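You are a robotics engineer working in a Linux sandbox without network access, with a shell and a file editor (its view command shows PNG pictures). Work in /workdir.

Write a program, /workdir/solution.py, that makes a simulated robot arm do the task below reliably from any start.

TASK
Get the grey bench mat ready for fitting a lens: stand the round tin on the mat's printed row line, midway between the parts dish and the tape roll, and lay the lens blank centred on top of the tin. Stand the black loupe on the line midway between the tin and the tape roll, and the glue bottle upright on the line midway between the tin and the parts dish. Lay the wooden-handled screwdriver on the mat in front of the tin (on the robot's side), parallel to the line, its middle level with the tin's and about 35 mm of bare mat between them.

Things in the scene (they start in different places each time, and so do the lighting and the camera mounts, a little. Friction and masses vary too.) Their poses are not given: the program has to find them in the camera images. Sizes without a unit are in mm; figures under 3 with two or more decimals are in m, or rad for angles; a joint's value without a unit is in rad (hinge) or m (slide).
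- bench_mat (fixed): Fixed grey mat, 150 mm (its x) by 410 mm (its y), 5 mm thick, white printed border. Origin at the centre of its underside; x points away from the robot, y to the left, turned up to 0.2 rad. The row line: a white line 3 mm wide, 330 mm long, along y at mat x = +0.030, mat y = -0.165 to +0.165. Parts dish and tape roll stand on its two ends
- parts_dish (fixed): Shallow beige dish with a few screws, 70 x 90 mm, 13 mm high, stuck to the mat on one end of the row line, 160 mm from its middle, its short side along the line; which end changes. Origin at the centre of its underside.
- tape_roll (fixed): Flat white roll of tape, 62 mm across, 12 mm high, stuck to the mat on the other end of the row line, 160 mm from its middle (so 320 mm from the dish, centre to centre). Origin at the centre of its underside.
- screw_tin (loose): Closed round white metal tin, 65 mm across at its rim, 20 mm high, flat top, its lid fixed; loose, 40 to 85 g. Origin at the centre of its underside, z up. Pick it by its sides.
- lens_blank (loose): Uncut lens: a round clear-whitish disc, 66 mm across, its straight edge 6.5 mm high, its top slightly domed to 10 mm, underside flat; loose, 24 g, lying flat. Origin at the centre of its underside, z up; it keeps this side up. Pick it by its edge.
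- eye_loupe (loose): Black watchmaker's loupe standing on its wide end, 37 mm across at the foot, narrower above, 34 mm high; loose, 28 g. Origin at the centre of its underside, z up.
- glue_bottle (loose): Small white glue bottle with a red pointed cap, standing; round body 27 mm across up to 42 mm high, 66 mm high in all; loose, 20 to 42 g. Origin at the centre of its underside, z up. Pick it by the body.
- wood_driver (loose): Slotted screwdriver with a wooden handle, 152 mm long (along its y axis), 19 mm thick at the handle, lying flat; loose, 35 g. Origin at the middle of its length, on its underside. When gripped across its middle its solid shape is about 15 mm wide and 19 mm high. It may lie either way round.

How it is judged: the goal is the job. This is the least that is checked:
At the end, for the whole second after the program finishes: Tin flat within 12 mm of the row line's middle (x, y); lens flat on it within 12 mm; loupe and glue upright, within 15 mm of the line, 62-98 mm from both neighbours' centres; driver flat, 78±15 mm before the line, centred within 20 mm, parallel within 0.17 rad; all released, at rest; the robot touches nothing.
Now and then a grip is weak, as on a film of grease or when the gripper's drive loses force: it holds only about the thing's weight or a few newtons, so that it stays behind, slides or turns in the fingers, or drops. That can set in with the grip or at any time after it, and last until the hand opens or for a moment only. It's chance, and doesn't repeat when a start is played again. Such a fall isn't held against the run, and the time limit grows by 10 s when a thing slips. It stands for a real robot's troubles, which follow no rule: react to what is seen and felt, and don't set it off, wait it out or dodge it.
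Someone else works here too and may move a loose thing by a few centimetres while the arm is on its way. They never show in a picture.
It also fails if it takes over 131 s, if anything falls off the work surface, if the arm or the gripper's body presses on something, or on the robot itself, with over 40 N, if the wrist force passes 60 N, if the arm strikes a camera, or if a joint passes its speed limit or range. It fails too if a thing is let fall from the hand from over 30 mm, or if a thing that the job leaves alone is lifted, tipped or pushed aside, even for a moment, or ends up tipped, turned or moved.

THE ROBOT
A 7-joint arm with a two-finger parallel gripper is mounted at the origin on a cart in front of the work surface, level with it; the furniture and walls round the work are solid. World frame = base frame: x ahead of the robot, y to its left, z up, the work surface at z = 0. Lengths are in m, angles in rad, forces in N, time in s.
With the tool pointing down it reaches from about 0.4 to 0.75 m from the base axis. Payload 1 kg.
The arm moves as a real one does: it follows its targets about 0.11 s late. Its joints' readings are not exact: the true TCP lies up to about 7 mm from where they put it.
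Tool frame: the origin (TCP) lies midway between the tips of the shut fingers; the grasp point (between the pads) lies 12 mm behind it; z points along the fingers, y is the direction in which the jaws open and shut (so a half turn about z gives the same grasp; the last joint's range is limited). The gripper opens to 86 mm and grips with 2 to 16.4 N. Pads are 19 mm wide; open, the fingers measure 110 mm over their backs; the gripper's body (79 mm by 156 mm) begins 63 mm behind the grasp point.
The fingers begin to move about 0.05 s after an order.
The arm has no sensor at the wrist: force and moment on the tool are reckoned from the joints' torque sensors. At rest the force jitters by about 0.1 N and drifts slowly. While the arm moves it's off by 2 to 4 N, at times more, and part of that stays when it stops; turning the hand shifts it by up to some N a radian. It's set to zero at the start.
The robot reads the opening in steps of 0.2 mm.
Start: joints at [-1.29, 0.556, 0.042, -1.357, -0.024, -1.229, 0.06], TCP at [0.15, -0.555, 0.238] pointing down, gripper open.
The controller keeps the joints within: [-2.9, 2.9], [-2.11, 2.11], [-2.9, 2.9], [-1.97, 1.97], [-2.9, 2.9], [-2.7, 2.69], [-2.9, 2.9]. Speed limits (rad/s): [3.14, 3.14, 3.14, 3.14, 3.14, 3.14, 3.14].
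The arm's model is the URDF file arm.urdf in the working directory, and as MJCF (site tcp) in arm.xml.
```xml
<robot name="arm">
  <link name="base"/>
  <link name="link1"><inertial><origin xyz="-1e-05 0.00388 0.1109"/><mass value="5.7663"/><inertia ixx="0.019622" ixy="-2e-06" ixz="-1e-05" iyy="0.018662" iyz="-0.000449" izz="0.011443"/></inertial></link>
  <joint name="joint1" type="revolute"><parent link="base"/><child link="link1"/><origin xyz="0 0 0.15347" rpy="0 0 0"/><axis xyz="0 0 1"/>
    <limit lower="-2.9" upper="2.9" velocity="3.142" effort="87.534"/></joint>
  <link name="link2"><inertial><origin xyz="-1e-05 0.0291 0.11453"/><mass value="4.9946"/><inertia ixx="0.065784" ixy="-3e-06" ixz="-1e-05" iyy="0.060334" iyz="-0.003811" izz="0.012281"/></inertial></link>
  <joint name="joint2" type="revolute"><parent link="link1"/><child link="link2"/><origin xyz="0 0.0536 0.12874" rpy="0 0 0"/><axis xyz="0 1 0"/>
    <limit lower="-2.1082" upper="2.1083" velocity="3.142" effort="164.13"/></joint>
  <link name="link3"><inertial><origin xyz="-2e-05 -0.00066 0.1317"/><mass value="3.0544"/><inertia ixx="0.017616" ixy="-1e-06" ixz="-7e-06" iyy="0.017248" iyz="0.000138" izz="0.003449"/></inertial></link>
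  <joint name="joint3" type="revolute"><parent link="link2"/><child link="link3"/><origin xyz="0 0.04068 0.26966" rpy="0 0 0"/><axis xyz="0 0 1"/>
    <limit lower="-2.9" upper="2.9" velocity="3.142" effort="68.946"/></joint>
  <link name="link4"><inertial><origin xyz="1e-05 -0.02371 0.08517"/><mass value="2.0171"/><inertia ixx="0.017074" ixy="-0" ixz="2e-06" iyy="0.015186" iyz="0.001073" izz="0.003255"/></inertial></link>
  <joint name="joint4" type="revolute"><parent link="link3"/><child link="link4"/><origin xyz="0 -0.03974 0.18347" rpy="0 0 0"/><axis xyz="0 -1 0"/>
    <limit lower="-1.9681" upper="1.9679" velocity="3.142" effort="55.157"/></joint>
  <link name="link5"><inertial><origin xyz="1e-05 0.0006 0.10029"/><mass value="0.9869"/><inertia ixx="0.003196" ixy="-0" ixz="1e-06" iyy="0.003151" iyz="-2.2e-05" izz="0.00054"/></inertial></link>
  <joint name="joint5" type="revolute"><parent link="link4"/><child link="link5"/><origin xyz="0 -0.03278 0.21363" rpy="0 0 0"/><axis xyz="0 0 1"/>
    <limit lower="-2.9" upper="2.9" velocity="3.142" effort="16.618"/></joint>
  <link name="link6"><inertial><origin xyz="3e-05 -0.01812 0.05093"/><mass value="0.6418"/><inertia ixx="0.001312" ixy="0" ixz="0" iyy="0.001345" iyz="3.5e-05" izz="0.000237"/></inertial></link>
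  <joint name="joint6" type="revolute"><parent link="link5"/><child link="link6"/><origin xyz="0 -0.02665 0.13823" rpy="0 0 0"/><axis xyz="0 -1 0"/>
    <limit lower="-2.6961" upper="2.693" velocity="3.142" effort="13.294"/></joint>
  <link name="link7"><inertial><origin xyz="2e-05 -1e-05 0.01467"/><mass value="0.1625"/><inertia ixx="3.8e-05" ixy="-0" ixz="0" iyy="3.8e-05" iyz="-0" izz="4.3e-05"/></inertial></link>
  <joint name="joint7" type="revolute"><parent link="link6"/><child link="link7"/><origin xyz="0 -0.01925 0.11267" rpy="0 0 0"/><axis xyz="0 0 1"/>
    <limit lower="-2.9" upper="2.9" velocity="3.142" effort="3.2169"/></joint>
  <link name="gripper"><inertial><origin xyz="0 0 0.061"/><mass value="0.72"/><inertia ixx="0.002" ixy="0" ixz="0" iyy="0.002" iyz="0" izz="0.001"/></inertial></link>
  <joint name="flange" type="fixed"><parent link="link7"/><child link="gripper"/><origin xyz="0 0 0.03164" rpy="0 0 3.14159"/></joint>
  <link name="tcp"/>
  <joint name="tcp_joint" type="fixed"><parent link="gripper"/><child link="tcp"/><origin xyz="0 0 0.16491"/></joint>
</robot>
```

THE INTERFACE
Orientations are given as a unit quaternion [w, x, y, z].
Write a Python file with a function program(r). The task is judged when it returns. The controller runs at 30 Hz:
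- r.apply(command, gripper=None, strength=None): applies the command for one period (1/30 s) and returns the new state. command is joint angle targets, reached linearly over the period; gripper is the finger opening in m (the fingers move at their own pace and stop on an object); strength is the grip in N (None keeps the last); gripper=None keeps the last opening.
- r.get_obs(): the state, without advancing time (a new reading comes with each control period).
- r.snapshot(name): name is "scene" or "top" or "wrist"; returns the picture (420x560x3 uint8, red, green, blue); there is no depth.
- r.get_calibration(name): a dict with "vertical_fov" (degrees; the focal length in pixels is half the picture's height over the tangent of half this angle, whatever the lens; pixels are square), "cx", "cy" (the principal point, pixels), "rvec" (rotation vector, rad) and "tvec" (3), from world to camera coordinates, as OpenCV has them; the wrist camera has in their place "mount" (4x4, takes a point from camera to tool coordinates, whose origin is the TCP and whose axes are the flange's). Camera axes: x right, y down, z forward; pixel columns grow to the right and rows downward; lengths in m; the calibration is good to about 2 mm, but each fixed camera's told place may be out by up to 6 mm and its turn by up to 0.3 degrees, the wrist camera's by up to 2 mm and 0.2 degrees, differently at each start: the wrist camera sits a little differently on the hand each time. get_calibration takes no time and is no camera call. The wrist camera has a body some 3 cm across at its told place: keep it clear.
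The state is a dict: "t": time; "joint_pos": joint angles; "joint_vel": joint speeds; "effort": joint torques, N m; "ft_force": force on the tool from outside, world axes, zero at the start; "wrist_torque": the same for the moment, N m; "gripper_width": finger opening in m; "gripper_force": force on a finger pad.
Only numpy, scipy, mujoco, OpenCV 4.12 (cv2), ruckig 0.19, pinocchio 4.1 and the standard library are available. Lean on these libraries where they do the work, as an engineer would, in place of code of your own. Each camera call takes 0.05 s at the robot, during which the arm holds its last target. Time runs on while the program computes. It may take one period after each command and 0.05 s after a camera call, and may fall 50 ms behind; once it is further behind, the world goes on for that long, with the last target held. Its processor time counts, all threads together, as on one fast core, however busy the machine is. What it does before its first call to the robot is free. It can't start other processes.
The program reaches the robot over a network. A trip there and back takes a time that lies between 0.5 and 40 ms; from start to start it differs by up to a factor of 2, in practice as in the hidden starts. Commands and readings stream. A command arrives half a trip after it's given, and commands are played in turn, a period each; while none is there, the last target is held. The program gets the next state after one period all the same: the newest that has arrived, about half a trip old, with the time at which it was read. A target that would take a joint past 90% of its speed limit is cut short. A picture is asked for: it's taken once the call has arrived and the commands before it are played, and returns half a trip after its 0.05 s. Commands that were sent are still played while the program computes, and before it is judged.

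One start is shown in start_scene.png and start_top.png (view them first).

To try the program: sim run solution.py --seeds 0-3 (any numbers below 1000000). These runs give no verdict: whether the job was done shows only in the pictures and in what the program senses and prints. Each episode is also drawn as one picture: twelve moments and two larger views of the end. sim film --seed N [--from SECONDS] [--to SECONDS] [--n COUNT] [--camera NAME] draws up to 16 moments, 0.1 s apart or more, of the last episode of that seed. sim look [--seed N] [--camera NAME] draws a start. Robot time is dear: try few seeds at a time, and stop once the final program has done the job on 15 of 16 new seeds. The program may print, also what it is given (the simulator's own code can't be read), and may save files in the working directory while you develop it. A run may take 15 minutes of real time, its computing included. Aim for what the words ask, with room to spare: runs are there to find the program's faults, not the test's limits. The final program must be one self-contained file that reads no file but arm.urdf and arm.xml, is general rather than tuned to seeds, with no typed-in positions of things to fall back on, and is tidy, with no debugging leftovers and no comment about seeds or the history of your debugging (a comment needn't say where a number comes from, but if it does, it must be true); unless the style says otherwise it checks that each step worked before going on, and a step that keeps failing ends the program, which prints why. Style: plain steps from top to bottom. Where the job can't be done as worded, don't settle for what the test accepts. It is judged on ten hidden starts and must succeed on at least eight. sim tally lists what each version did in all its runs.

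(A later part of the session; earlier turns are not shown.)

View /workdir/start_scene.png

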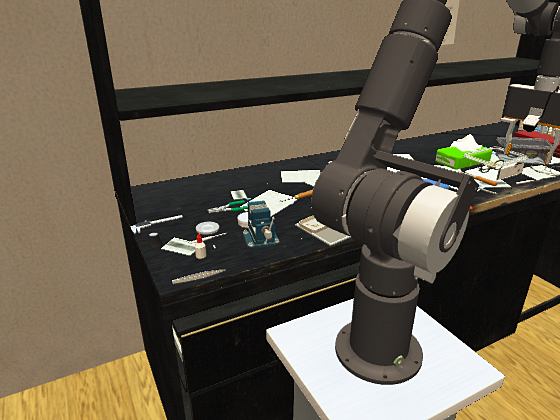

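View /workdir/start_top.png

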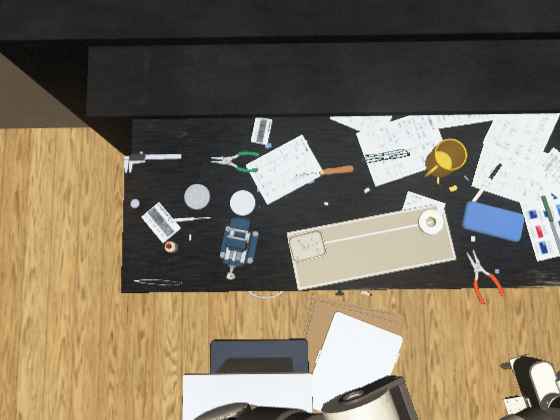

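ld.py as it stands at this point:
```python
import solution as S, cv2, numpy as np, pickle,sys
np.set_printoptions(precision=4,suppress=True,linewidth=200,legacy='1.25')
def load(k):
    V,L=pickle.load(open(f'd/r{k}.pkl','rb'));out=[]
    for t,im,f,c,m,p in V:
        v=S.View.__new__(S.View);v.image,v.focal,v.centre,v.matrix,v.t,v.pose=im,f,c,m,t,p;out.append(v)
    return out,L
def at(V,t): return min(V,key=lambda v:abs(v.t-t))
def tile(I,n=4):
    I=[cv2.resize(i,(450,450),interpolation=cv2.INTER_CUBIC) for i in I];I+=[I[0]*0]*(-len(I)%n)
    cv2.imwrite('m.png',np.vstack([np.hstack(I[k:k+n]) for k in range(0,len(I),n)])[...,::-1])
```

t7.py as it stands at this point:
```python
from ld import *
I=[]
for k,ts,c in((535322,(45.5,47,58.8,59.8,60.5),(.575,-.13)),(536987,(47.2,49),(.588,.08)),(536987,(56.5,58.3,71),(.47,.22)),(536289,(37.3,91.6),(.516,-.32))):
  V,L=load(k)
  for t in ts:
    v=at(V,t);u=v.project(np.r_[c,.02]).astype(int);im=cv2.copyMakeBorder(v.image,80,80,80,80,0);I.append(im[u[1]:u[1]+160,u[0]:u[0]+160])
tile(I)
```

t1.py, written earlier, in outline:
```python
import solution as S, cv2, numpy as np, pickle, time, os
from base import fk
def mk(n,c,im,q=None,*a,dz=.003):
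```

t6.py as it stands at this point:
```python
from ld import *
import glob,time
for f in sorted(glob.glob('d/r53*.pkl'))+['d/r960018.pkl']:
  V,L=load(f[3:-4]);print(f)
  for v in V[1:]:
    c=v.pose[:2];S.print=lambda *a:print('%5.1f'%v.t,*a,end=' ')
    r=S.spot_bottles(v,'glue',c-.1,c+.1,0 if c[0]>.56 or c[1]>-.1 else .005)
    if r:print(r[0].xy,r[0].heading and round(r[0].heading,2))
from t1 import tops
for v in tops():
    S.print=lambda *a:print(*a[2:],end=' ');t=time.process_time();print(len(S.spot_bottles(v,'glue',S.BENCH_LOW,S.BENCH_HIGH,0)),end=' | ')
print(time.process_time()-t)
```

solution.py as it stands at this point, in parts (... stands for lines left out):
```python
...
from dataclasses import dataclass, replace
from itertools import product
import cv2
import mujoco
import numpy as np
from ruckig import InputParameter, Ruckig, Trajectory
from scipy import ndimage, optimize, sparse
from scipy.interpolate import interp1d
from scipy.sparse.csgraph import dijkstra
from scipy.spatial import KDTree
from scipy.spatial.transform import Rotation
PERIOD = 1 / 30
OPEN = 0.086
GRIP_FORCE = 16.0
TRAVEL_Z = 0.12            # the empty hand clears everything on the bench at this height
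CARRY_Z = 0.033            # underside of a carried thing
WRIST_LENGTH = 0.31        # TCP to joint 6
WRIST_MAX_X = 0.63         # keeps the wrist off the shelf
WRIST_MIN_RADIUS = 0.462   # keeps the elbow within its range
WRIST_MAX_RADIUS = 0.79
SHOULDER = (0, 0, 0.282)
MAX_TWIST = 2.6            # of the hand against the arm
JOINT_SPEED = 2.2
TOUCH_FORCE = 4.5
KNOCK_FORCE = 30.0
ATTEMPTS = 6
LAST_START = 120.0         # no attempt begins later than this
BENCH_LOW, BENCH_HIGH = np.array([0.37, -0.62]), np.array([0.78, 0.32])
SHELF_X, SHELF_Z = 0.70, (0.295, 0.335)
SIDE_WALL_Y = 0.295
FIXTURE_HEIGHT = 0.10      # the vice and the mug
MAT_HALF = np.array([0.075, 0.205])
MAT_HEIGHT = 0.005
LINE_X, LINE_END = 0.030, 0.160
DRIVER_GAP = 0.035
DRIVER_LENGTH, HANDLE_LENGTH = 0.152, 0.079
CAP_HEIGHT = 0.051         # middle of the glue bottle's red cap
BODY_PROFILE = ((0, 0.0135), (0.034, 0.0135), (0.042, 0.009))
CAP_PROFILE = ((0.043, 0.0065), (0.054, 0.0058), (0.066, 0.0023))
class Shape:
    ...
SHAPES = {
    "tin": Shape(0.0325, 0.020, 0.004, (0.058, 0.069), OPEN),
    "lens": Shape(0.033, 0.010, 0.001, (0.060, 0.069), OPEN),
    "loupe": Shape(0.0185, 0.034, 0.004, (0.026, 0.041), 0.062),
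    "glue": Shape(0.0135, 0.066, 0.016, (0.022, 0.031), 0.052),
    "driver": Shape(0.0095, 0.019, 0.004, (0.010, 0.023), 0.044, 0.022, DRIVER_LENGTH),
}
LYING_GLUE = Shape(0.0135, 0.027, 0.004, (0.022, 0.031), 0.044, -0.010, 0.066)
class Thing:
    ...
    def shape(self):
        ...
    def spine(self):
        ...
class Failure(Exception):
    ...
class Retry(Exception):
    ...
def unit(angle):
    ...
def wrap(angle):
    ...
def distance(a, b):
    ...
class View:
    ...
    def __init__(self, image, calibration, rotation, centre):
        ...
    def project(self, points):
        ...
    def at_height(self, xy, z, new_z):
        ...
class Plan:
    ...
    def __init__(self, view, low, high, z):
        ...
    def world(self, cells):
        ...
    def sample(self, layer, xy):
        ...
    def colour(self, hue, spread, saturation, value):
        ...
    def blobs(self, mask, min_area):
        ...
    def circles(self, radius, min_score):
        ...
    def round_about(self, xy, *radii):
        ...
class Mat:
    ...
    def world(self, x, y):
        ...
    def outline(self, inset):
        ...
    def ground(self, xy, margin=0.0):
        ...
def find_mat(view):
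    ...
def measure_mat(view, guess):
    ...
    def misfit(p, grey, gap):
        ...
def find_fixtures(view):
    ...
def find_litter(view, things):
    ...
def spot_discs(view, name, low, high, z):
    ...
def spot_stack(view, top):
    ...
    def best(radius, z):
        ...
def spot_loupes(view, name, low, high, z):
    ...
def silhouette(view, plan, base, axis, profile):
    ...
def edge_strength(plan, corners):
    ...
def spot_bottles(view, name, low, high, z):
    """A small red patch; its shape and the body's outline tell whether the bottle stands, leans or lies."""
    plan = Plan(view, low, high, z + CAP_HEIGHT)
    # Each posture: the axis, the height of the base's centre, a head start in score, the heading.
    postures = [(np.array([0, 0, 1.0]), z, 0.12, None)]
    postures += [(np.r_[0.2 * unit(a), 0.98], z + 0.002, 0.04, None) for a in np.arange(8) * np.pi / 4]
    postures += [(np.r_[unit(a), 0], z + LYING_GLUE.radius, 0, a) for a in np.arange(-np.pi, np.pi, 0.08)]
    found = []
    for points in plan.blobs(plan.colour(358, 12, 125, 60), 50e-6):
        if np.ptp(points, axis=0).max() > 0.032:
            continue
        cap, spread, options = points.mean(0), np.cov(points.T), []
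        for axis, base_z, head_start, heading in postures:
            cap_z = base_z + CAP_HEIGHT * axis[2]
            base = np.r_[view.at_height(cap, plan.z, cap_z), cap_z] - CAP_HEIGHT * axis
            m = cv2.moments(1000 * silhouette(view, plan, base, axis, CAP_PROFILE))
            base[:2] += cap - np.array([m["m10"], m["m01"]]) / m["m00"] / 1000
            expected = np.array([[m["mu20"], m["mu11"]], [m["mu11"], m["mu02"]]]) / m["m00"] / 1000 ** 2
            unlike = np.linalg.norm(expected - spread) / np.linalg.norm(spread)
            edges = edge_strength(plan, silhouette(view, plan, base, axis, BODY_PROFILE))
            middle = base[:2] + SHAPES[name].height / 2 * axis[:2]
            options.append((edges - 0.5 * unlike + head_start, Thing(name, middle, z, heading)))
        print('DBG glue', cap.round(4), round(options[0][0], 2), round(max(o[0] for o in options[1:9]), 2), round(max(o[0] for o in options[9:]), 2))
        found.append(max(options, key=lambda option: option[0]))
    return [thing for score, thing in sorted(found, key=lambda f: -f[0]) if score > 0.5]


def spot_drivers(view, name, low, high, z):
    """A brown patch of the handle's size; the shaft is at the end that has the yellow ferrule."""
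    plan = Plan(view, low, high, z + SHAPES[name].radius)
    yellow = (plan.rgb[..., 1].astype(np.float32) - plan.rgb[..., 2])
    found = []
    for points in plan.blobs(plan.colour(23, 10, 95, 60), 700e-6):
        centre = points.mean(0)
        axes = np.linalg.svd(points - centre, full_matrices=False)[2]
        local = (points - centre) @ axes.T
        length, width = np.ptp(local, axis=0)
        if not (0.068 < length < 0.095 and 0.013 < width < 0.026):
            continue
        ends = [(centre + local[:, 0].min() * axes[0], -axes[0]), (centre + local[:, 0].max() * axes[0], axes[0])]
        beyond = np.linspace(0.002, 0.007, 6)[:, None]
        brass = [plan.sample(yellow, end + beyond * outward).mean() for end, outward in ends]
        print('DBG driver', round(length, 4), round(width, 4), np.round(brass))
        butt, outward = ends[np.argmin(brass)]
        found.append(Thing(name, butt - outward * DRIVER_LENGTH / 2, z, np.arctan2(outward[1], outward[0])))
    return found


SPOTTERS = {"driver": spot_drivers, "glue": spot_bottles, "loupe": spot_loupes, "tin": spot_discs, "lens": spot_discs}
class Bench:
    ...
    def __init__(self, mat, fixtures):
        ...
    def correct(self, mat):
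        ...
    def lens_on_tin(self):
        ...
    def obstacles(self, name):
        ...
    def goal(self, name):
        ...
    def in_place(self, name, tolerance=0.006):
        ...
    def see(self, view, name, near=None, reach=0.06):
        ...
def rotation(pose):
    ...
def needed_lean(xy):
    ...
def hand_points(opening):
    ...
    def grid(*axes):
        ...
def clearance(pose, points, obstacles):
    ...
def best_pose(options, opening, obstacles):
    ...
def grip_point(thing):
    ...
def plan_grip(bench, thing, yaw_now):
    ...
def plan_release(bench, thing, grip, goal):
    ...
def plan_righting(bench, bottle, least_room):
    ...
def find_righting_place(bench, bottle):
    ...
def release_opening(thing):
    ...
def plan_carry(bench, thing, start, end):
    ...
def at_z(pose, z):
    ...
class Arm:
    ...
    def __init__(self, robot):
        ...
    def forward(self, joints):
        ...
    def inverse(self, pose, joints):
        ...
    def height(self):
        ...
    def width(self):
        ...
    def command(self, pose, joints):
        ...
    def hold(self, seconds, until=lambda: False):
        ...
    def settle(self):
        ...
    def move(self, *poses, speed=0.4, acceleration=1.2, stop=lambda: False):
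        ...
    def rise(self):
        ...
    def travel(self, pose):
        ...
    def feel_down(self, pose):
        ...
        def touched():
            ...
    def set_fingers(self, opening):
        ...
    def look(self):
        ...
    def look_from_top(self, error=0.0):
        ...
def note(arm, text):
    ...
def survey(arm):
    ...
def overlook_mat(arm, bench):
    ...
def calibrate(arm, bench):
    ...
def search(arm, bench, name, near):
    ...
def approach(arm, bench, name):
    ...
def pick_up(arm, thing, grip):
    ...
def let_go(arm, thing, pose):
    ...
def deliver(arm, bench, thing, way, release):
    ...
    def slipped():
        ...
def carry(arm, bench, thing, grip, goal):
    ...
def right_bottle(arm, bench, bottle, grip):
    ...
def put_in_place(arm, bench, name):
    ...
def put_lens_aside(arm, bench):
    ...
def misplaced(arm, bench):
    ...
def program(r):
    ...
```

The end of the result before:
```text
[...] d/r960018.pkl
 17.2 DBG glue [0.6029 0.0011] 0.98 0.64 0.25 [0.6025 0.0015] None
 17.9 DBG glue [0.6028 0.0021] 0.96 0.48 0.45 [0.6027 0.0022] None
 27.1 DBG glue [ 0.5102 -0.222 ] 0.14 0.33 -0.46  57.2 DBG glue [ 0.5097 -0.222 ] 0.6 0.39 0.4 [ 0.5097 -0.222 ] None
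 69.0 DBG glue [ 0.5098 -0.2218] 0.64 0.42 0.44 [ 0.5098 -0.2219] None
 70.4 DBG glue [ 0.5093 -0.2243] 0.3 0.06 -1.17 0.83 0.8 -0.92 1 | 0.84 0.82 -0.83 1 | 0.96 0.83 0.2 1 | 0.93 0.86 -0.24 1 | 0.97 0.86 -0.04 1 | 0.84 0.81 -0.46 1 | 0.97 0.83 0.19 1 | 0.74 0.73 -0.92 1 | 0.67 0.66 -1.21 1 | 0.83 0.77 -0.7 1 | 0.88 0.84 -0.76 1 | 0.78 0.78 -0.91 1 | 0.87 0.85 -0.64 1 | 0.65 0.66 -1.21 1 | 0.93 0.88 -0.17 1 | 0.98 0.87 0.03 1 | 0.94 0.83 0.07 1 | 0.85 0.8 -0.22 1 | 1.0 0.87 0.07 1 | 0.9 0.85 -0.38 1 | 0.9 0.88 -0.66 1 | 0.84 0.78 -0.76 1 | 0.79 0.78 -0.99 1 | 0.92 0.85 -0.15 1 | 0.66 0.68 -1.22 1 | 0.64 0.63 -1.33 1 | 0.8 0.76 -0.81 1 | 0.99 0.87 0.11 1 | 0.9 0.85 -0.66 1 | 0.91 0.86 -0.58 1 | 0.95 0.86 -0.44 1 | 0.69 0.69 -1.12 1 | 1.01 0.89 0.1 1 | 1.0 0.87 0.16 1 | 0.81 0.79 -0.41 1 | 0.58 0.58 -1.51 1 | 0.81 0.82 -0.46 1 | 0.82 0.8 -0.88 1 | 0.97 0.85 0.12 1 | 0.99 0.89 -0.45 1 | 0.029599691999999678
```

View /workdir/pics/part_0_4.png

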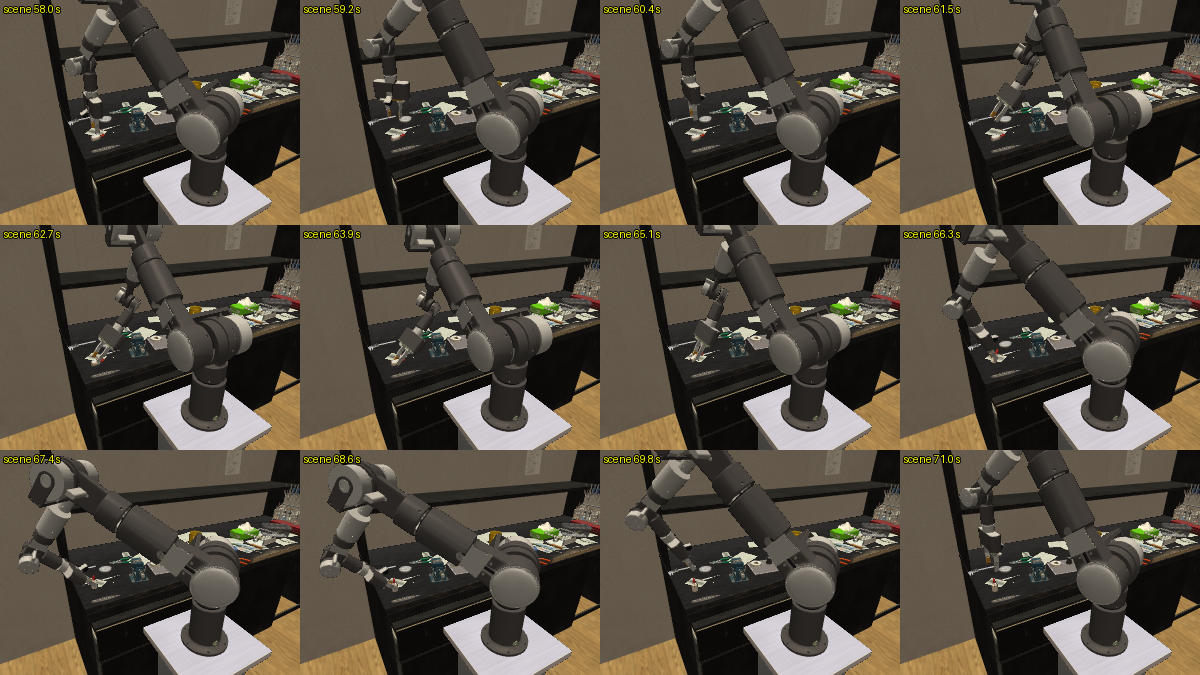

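```bash
cd /workdir; sed -i "s/^            middle = base\[:2\] + SHAPES/            DBG.append((edges, unlike))  # DBG\n&/; s/^PERIOD = /DBG = []  # DBG\n&/" solution.py; cat > t6.py <<'E'
from ld import *
import glob,time
S.print=lambda *a:0
R=[]
def go(v,lo,hi,z,tag):
    S.DBG.clear();S.spot_bottles(v,'glue',lo,hi,z)
    if len(S.DBG)==88:
        D=np.array(S.DBG);sc=D[:,0]-.25*D[:,1];i=1+sc[1:9].argmax();j=9+sc[9:].argmax();print(tag,D[0].round(2),D[i].round(2),D[j].round(2),sc[[0,i,j]].round(2))
for f in sorted(glob.glob('d/r53*.pkl'))+['d/r960018.pkl']:
  V,L=load(f[3:-4]);print(f)
  for v in V[1:]:
    c=v.pose[:2]
    if '5322' in f and v.t>62: continue
    go(v,c-.1,c+.1,0 if c[0]>.56 or c[1]>-.1 else .005,'%.1f'%v.t)
E
python3 t6.py
```

```text
d/r535169.pkl
49.2 [0.99 0.16] [0.68 0.51] [0.71 1.06] [0.95 0.55 0.44]
49.9 [0.95 0.1 ] [0.64 0.32] [0.59 0.76] [0.93 0.56 0.4 ]
57.6 [0.89 0.06] [0.74 0.37] [0.64 0.16] [0.88 0.65 0.6 ]
58.4 [0.98 0.15] [0.69 0.46] [0.63 0.73] [0.94 0.57 0.45]
59.1 [0.94 0.09] [0.64 0.43] [0.56 0.44] [0.91 0.53 0.45]
65.3 [0.94 0.22] [0.65 0.24] [0.66 0.68] [0.88 0.59 0.49]
66.5 [1.   0.24] [0.67 0.19] [0.72 1.2 ] [0.94 0.62 0.42]
67.2 [0.99 0.2 ] [0.7  0.23] [0.59 0.68] [0.94 0.64 0.42]
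76.2 [0.89 0.21] [0.46 0.22] [0.69 1.18] [0.83 0.4  0.4 ]
88.7 [0.79 0.21] [0.65 0.61] [0.55 1.53] [0.73 0.5  0.17]
90.1 [0.68 0.22] [0.62 0.2 ] [0.68 1.63] [0.63 0.57 0.28]
d/r535322.pkl
28.8 [1.   0.16] [0.66 0.25] [0.62 0.99] [0.96 0.6  0.37]
29.5 [0.94 0.07] [0.71 0.3 ] [0.56 0.47] [0.93 0.64 0.44]
36.9 [1.  0.3] [0.85 0.41] [0.59 1.85] [0.92 0.75 0.13]
38.4 [1.  0.2] [0.73 0.2 ] [0.52 1.02] [0.95 0.68 0.27]
39.1 [0.97 0.16] [0.74 0.25] [0.63 1.07] [0.93 0.68 0.36]
45.5 [0.54 0.55] [0.6  0.62] [0.95 0.14] [0.4  0.44 0.91]
47.0 [0.45 0.46] [0.56 0.31] [0.94 0.18] [0.34 0.48 0.89]
48.2 [0.49 0.39] [0.61 0.11] [0.9  0.21] [0.4  0.58 0.85]
49.1 [0.53 0.12] [0.53 0.33] [0.83 0.35] [0.5  0.45 0.74]
58.8 [0.52 0.39] [0.57 0.11] [0.93 0.2 ] [0.43 0.55 0.88]
59.6 [0.57 0.2 ] [0.6  0.19] [0.88 0.31] [0.52 0.55 0.81]
60.5 [0.53 0.6 ] [0.46 0.13] [0.66 0.5 ] [0.38 0.43 0.54]
61.4 [0.59 0.22] [0.6  0.17] [0.87 0.28] [0.53 0.56 0.8 ]
62.0 [0.57 0.22] [0.59 0.18] [0.85 0.28] [0.51 0.55 0.78]
d/r536289.pkl
26.8 [0.98 0.12] [0.68 0.27] [0.43 0.84] [0.95 0.61 0.22]
27.5 [0.95 0.07] [0.74 0.32] [0.44 0.42] [0.93 0.66 0.34]
37.3 [0.69 0.2 ] [0.49 0.21] [0.58 1.03] [0.64 0.44 0.32]
49.0 [0.73 0.57] [0.63 0.46] [0.69 2.06] [0.58 0.51 0.17]
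61.0 [0.71 0.58] [0.65 0.77] [0.6  2.37] [0.56 0.46 0.01]
62.5 [0.73 0.74] [0.61 0.48] [0.47 2.47] [ 0.54  0.49 -0.15]
64.5 [0.38 0.37] [0.43 0.49] [0.47 0.49] [0.28 0.31 0.35]
71.8 [0.71 0.2 ] [0.52 0.22] [0.54 1.28] [0.66 0.46 0.22]
73.2 [0.67 0.82] [0.56 0.34] [0.64 0.86] [0.47 0.48 0.43]
80.3 [0.75 0.25] [0.52 0.13] [0.55 0.13] [0.69 0.49 0.51]
81.7 [0.75 0.21] [0.5 0.2] [0.59 1.15] [0.7  0.45 0.31]
82.7 [0.49 0.12] [0.33 0.24] [0.38 0.26] [0.46 0.27 0.32]
90.4 [0.64 0.58] [0.44 0.46] [0.58 1.98] [0.5  0.33 0.08]
91.6 [0.71 0.71] [0.62 0.47] [0.53 2.56] [ 0.53  0.5  -0.11]
d/r536987.pkl
39.8 [0.99 0.17] [0.59 0.28] [0.57 1.05] [0.95 0.52 0.31]
40.5 [0.95 0.1 ] [0.64 0.29] [0.58 0.99] [0.93 0.57 0.33]
47.2 [0.37 0.57] [0.45 0.66] [0.91 0.03] [0.22 0.28 0.91]
48.1 [0.33 0.51] [0.39 0.61] [0.91 0.04] [0.2  0.24 0.9 ]
49.0 [0.24 0.21] [0.34 0.46] [0.91 0.06] [0.19 0.23 0.89]
56.5 [0.37 0.52] [0.41 0.63] [0.92 0.02] [0.24 0.26 0.92]
57.4 [0.4  0.58] [0.46 0.66] [0.91 0.04] [0.26 0.29 0.9 ]
58.3 [0.36 0.48] [0.34 0.29] [0.91 0.01] [0.24 0.27 0.91]
71.0 [0.99 0.23] [0.83 0.24] [0.81 1.36] [0.94 0.77 0.47]
71.6 [1.   0.22] [0.8  0.23] [0.78 1.35] [0.94 0.75 0.44]
72.3 [0.93 0.16] [0.84 0.26] [0.64 1.07] [0.89 0.77 0.37]
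83.0 [0.92 0.32] [0.58 0.22] [0.57 1.32] [0.84 0.53 0.24]
94.8 [0.88 0.32] [0.58 0.13] [0.59 0.17] [0.8  0.55 0.55]
96.5 [0.94 0.47] [0.75 0.32] [0.59 2.09] [0.83 0.67 0.07]
d/r960018.pkl
17.2 [0.92 0.12] [0.74 0.28] [0.51 0.53] [0.89 0.67 0.38]
17.9 [0.89 0.1 ] [0.58 0.27] [0.52 0.15] [0.86 0.51 0.49]
27.1 [0.74 1.44] [0.63 0.69] [0.47 1.85] [0.38 0.46 0.01]
57.2 [0.73 0.51] [0.49 0.32] [0.76 0.78] [0.61 0.41 0.56]
69.0 [0.75 0.47] [0.45 0.13] [0.75 0.76] [0.63 0.42 0.56]
70.4 [0.78 1.21] [0.5  0.96] [0.47 3.29] [ 0.48  0.26 -0.35]
```

```bash
cd /workdir; cat > t7.py <<'E'
from ld import *
I=[]
for k,ts,c in((960018,(27.1,70.4),(.51,-.222)),(536289,(62.5,37.3),(.516,-.32)),(535322,(60.5,),(.59,-.122))):
  V,L=load(k)
  for t in ts:
    c=np.array(c);p=S.Plan(at(V,t),c-.04,c+.04,.056);m=p.colour(358,12,125,60);m2=p.colour(358,14,80,50);h=cv2.cvtColor(p.rgb,cv2.COLOR_RGB2HSV)[m2]
    print(m.sum(),m2.sum(),np.percentile(h[:,1:],(10,50,90),axis=0).T,np.percentile((h[:,0]*2.+180)%360-180,(5,50,95)))
    im=p.rgb.copy();im[m2&~m]=(0,255,0);I+=[p.rgb,im]
for k,t,c in((960018,70.4,(.44,-.34)),(536289,62.5,(.43,-.29)),(535322,15.2,(.41,-.33)),(535169,90,(.41,-.33)),(536987,96.5,(.44,-.31))):
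    V,L=load(k);c=np.array(c);p=S.Plan(at(V,t),c-.08,c+.08,.014);m=p.colour(23,10,95,60);m2=p.colour(23,10,70,60)
    b=max(p.blobs(m,7e-4),key=lambda b:-S.distance(b.mean(0),c));h=cv2.cvtColor(p.rgb,cv2.COLOR_RGB2HSV)[tuple(((b-p.low)/p.step).round().astype(int).T)];print(np.percentile(h,(10,50,90),axis=0).T.ravel())
tile(I)
E
python3 t7.py
```

View /workdir/m.png

```text
470 881 [[105. 128. 145.]
 [114. 144. 175.]] [2. 4. 6.]
150 276 [[101.  129.  147. ]
 [ 97.5 127.5 152.5]] [0. 4. 8.]
201 279 [[115.8 136.  158. ]
 [ 87.  108.  154.4]] [ 4.  6. 10.]
599 650 [[139.9 168.  176. ]
 [121.  146.  173. ]] [2. 4. 8.]
1385 1498 [[137.  186.  190. ]
 [ 92.7 182.  207. ]] [2. 4. 8.]
[ 13.  14.  15.  98. 104. 118. 145. 154. 157.]
[ 13.  14.  16. 115. 123. 135. 130. 157. 161.]
[ 13.   14.   14.  124.  129.  139.6 123.  156.  171. ]
[ 13.  14.  16. 116. 128. 145. 102. 137. 142.]
[ 13.  14.  15. 104. 110. 131. 147. 164. 167.]
```

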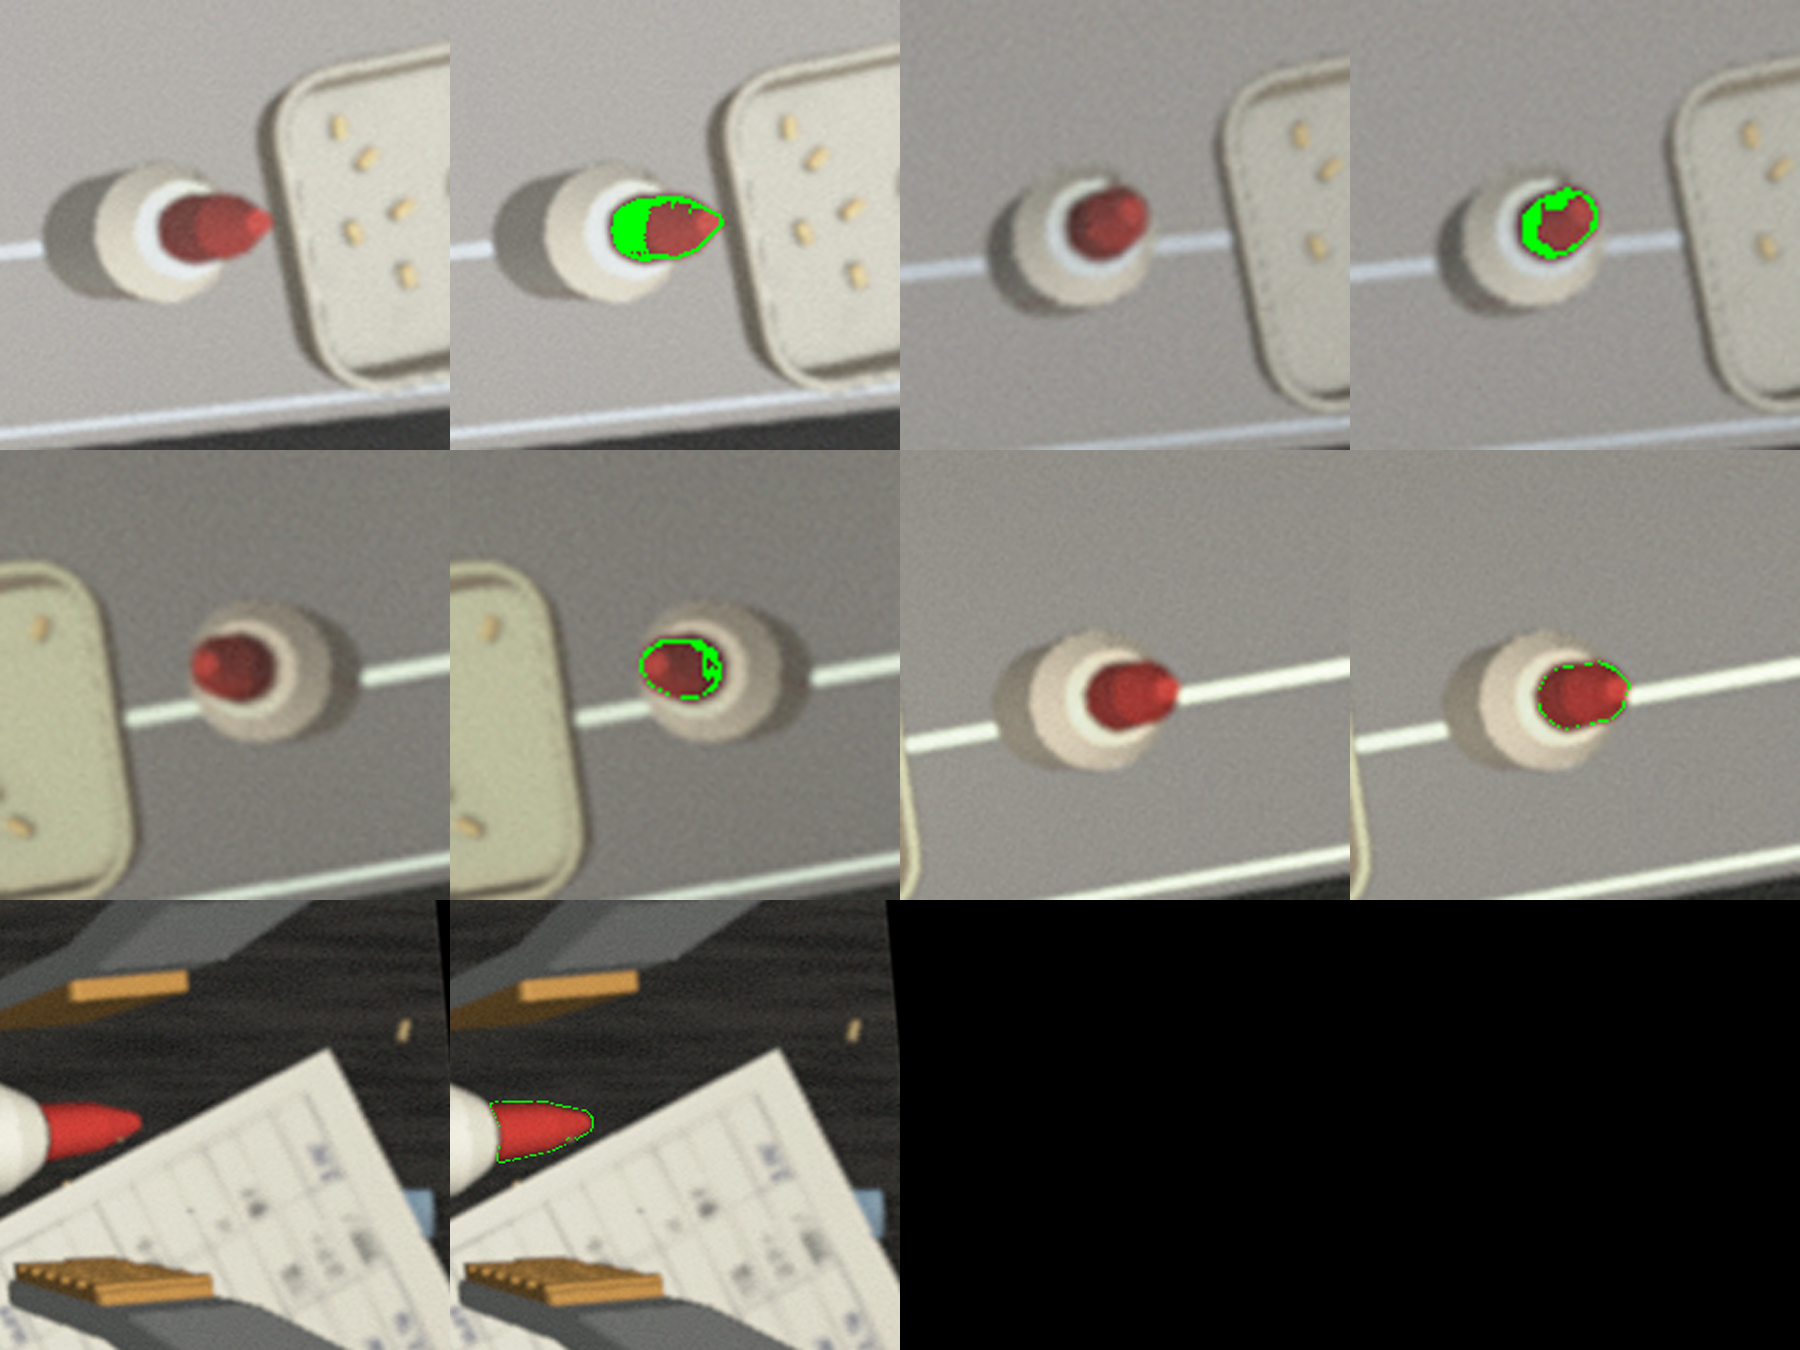

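```bash
cd /workdir; python3 - <<'E'
s=open('solution.py').read()
def rep(a,b):
    global s
    assert s.count(a)==1,(s.count(a),a)
    s=s.replace(a,b)
rep("plan.colour(358, 12, 125, 60), 50e-6","plan.colour(0, 14, 75, 55), 50e-6")
rep('''            m = cv2.moments(1000 * silhouette(view, plan, base, axis, CAP_PROFILE))
''','''            behind_shoulder = 0.009 * max(axis @ (base - view.centre) / distance(base, view.centre), 0)
            profile = np.array(CAP_PROFILE)
            profile[0, 0] += behind_shoulder
            m = cv2.moments(1000 * silhouette(view, plan, base, axis, profile))
''')
rep("edges - 0.5 * unlike + head_start","edges - 0.25 * unlike + head_start")
rep("z, 0.12, None","z, 0.10, None");rep("0.002, 0.04, None","0.002, 0.02, None")
rep("if score > 0.5]","if score > 0.45]")
rep("    for points in plan.blobs(plan.colour(23, 10, 95, 60), 700e-6):\n","    for points in [p for saturation in (75, 95, 115) for p in plan.blobs(plan.colour(25, 11, saturation, 60), 700e-6)]:\n")
rep("        butt, outward = ends[np.argmin(brass)]\n        found.append(Thing(name, butt - outward * DRIVER_LENGTH / 2, z, np.arctan2(outward[1], outward[0])))\n",
"        butt, outward = ends[np.argmin(brass)]\n        if all(distance(centre, other.xy) > HANDLE_LENGTH for other in found):\n            found.append(Thing(name, butt - outward * DRIVER_LENGTH / 2, z, np.arctan2(outward[1], outward[0])))\n")
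open('solution.py','w').write(s)
E
python3 t6.py | awk '{print $1,$(NF-2),$(NF-1),$NF}' | paste - - - -; cat > t8.py <<'E'
from t1 import *
for i,v in enumerate(tops()):
    o=[];S.print=lambda *a:o.append(a[1:])
    d=S.spot_drivers(v,'driver',S.BENCH_LOW,S.BENCH_HIGH,0);g=S.spot_bottles(v,'glue',S.BENCH_LOW,S.BENCH_HIGH,0)
    c=d[0].xy+.04*S.unit(d[0].heading);p=S.Plan(v,c-.005,c+.005,.01)
    print(i,len(d),len(g),g[0].heading,round(d[0].heading,2),cv2.cvtColor(p.rgb,cv2.COLOR_RGB2HSV).mean((0,1)).round()*[2,1,1],*[' '.join(map(str,a[1:])) for a in o if a[0]=='DBG driver' or 1][-4:])
E
sed -i 's/o.append(a\[1:\])/o.append(a)/' t8.py; python3 t8.py
```

```text
0 1 1 None -1.48 [ 28. 154. 205.] 0.0814 0.0213 [73.  5.] 0.0799 0.0213 [73.  5.] 0.0798 0.0208 [73.  6.] [0.5885 0.0148] 1.06 0.97 0.13
1 1 1 None -1.46 [ 30. 158. 203.] 0.08 0.0216 [79. 10.] 0.08 0.0216 [79. 10.] 0.08 0.0211 [79.  9.] [0.6107 0.1302] 1.05 0.97 0.23
2 1 1 None -1.41 [ 28. 153. 199.] 0.0787 0.0218 [73.  3.] 0.0787 0.0215 [ 3. 73.] 0.0784 0.0208 [ 3. 72.] [0.5902 0.2678] 1.04 0.94 0.76
3 1 1 None -1.68 [ 28. 151. 214.] 0.082 0.0227 [ 3. 67.] 0.0789 0.0224 [ 3. 71.] 0.0787 0.0211 [ 3. 72.] [0.4705 0.1862] 1.08 0.97 0.51
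4 1 1 None -1.66 [ 30. 141. 198.] 0.0785 0.0217 [ 0. 62.] 0.0783 0.0213 [ 0. 61.] 0.0769 0.0207 [ 1. 62.] [0.6022 0.2627] 1.02 0.94 0.66
5 1 1 None -1.59 [ 30. 139. 195.] 0.0765 0.0207 [ 2. 58.] 0.0765 0.0208 [ 2. 58.] 0.0749 0.0207 [ 2. 56.] [0.4935 0.1917] 1.05 0.97 0.48
6 1 1 None -1.59 [ 28. 128. 191.] 0.0767 0.0203 [ 2. 56.] 0.0766 0.0186 [ 2. 56.] 0.0745 0.0165 [ 6. 55.] [0.5663 0.2796] 1.04 0.98 0.8
7 1 1 None -1.69 [ 28. 144. 199.] 0.0806 0.022 [-1. 62.] 0.0803 0.022 [-1. 62.] 0.0771 0.021 [ 1. 61.] [ 0.5929 -0.0029] 1.04 0.98 0.24
8 1 1 None -1.72 [ 30. 151. 197.] 0.089 0.0218 [-0.  7.] 0.0887 0.0217 [0. 7.] 0.0781 0.0212 [-0. 62.] [ 0.5811 -0.0039] 0.98 0.92 -0.0
9 1 1 None -1.44 [ 28. 142. 196.] 0.0784 0.021 [64. -0.] 0.0781 0.021 [64. -0.] 0.0779 0.0207 [65. -0.] [0.6117 0.0064] 1.07 0.97 0.3
10 1 1 None -1.53 [ 30. 152. 209.] 0.0791 0.0215 [69.  5.] 0.079 0.0209 [70.  5.] 0.0787 0.0206 [ 5. 70.] [ 0.5868 -0.0059] 1.05 0.98 0.15
11 1 1 None -1.41 [ 28. 154. 188.] 0.079 0.0218 [72.  3.] 0.079 0.0215 [71.  3.] 0.0787 0.0211 [71.  3.] [ 0.5978 -0.0082] 1.05 0.97 0.24
12 1 1 None -1.69 [ 28. 144. 197.] 0.0786 0.0212 [ 0. 63.] 0.0773 0.0212 [ 1. 63.] 0.0773 0.0209 [ 1. 63.] [0.6113 0.0056] 1.08 0.98 0.35
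13 1 1 None -1.55 [ 28. 136. 193.] 0.0786 0.021 [-0. 57.] 0.0767 0.0186 [ 3. 58.] 0.0746 0.0184 [ 3. 55.] [ 0.6137 -0.0136] 1.04 0.94 0.35
14 1 1 None -1.48 [ 30. 151. 217.] 0.0794 0.0228 [67.  4.] 0.0779 0.0226 [ 5. 69.] 0.0775 0.0215 [ 5. 68.] [0.48   0.1775] 1.08 0.97 0.56
15 1 1 None -1.66 [ 28. 128. 194.] 0.0774 0.0211 [-1. 56.] 0.0767 0.0199 [-0. 56.] 0.0732 0.0182 [ 2. 52.] [0.5691 0.2733] 1.06 0.93 0.78
16 1 1 None -1.42 [ 30. 144. 193.] 0.0789 0.0216 [69. -0.] 0.0767 0.0214 [68. -0.] 0.0763 0.0208 [68. -0.] [0.5632 0.2665] 1.05 0.94 0.73
17 1 1 None -1.65 [ 30. 145. 192.] 0.0787 0.0224 [ 7. 69.] 0.077 0.0209 [ 8. 69.] 0.0769 0.0202 [ 8. 69.] [0.5854 0.2575] 1.03 0.93 0.6
18 1 1 None -1.43 [ 30. 155. 217.] 0.0774 0.023 [ 4. 76.] 0.0774 0.0219 [ 5. 76.] 0.0768 0.0213 [76.  5.] [0.5884 0.2716] 1.05 0.93 0.71
19 1 2 None -1.56 [ 30. 146. 199.] 0.0786 0.0203 [ 1. 64.] 0.0785 0.0202 [ 1. 64.] [ 0.3817 -0.6058] 0.72 0.81 0.71 [0.4717 0.1875] 1.06 0.95 0.49
20 1 1 None -1.53 [ 28. 152. 222.] 0.0811 0.0213 [72.  4.] 0.079 0.0211 [75.  4.] 0.0789 0.0207 [76.  4.] [ 0.5983 -0.0019] 1.09 0.98 0.32
21 1 1 None -1.54 [ 28. 135. 195.] 0.0768 0.0207 [-0. 55.] 0.0767 0.0202 [ 0. 55.] 0.0766 0.0175 [ 0. 55.] [0.4471 0.1925] 1.08 0.97 0.24
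22 1 1 None -1.49 [ 30. 142. 198.] 0.0794 0.0214 [59. -1.] 0.0777 0.0214 [59.  1.] 0.0775 0.0206 [59.  1.] [0.6037 0.1177] 1.06 0.97 0.12
23 1 1 None -1.42 [ 28. 160. 210.] 0.0788 0.0231 [80.  7.] 0.0782 0.023 [ 7. 80.] 0.078 0.0219 [ 7. 80.] [0.5891 0.2769] 1.05 0.93 0.68
24 1 1 None -1.64 [ 30. 144. 197.] 0.0793 0.0222 [ 0. 62.] 0.0776 0.021 [ 2. 62.] 0.0767 0.0205 [ 2. 62.] [0.6016 0.0083] 1.06 0.98 0.19
25 1 1 None -1.45 [ 28. 137. 184.] 0.0796 0.0213 [57.  0.] 0.0779 0.0197 [57.  2.] 0.0754 0.019 [56.  3.] [0.5996 0.0026] 1.06 0.97 0.19
26 1 1 None -1.53 [ 28. 138. 200.] 0.0771 0.0224 [ 2. 58.] 0.0769 0.0197 [58.  2.] 0.075 0.0189 [59.  4.] [0.4657 0.1705] 1.07 0.97 0.34
27 1 1 None -1.76 [ 30. 147. 203.] 0.0793 0.0216 [ 1. 68.] 0.079 0.0212 [ 1. 69.] 0.0777 0.0205 [ 1. 69.] [0.5696 0.2815] 1.05 0.97 0.77
28 1 1 None -1.62 [ 28. 147. 196.] 0.0771 0.0211 [ 1. 65.] 0.0771 0.0208 [ 1. 65.] 0.0769 0.0193 [ 1. 64.] [0.6153 0.1213] 1.06 0.94 0.34
29 1 1 None -1.76 [ 30. 152. 203.] 0.079 0.0221 [ 2. 67.] 0.079 0.0221 [ 2. 67.] 0.0777 0.0212 [ 2. 68.] [0.6137 0.0045] 1.05 0.95 0.3
30 1 1 None -1.65 [ 28. 148. 197.] 0.0866 0.0221 [ 3. 11.] 0.0846 0.021 [ 3. 27.] 0.0785 0.0192 [ 3. 65.] [0.6288 0.1186] 1.06 0.96 0.38
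31 1 1 None -1.6 [ 28. 147. 196.] 0.0844 0.0193 [-1. 34.] 0.0844 0.0193 [-1. 34.] 0.0825 0.0186 [ 2. 34.] [0.6143 0.0012] 1.03 0.97 0.19
32 1 1 None -1.4 [ 28. 145. 201.] 0.0808 0.0216 [61.  0.] 0.0794 0.0216 [62.  0.] 0.0773 0.0209 [63.  1.] [0.5633 0.2588] 1.06 0.97 0.78
33 1 1 None -1.66 [ 28. 144. 199.] 0.0769 0.0219 [ 1. 65.] 0.0769 0.0217 [ 1. 65.] 0.0769 0.0202 [ 1. 65.] [0.5569 0.267 ] 1.04 0.99 0.82
34 1 1 None -1.59 [ 30. 131. 190.] 0.0766 0.0202 [ 3. 57.] 0.0765 0.0184 [ 3. 57.] 0.0745 0.0181 [ 7. 58.] [0.56  0.267] 1.06 0.95 0.67
35 1 1 None -1.64 [ 30. 132. 192.] 0.0774 0.0208 [ 4. 58.] 0.0764 0.0193 [ 5. 57.] 0.0745 0.0183 [10. 56.] [0.4562 0.1676] 0.97 0.93 -0.07
36 1 1 None -1.52 [ 30. 132. 192.] 0.0769 0.0208 [-0. 59.] 0.0767 0.0193 [60. -0.] 0.073 0.0189 [ 4. 56.] [0.4918 0.1713] 1.07 0.97 0.53
37 1 1 None -1.68 [ 30. 146. 198.] 0.0802 0.0212 [ 1. 65.] 0.0801 0.0212 [ 1. 65.] 0.0769 0.021 [ 2. 65.] [ 0.5738 -0.0055] 1.04 0.98 0.09
38 1 1 None -1.73 [ 30. 132. 197.] 0.0791 0.0212 [-1. 60.] 0.0771 0.0202 [-1. 58.] 0.0747 0.0179 [ 2. 57.] [0.5759 0.2611] 1.03 0.98 0.82
39 1 1 None -1.43 [ 30. 140. 198.] 0.0811 0.0227 [60.  0.] 0.0785 0.0225 [58.  0.] 0.0767 0.0207 [57.  2.] [0.6098 0.1226] 1.06 0.94 0.26
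awk: cmd. line:1: (FILENAME=- FNR=1) fatal: attempt to access field -1
```

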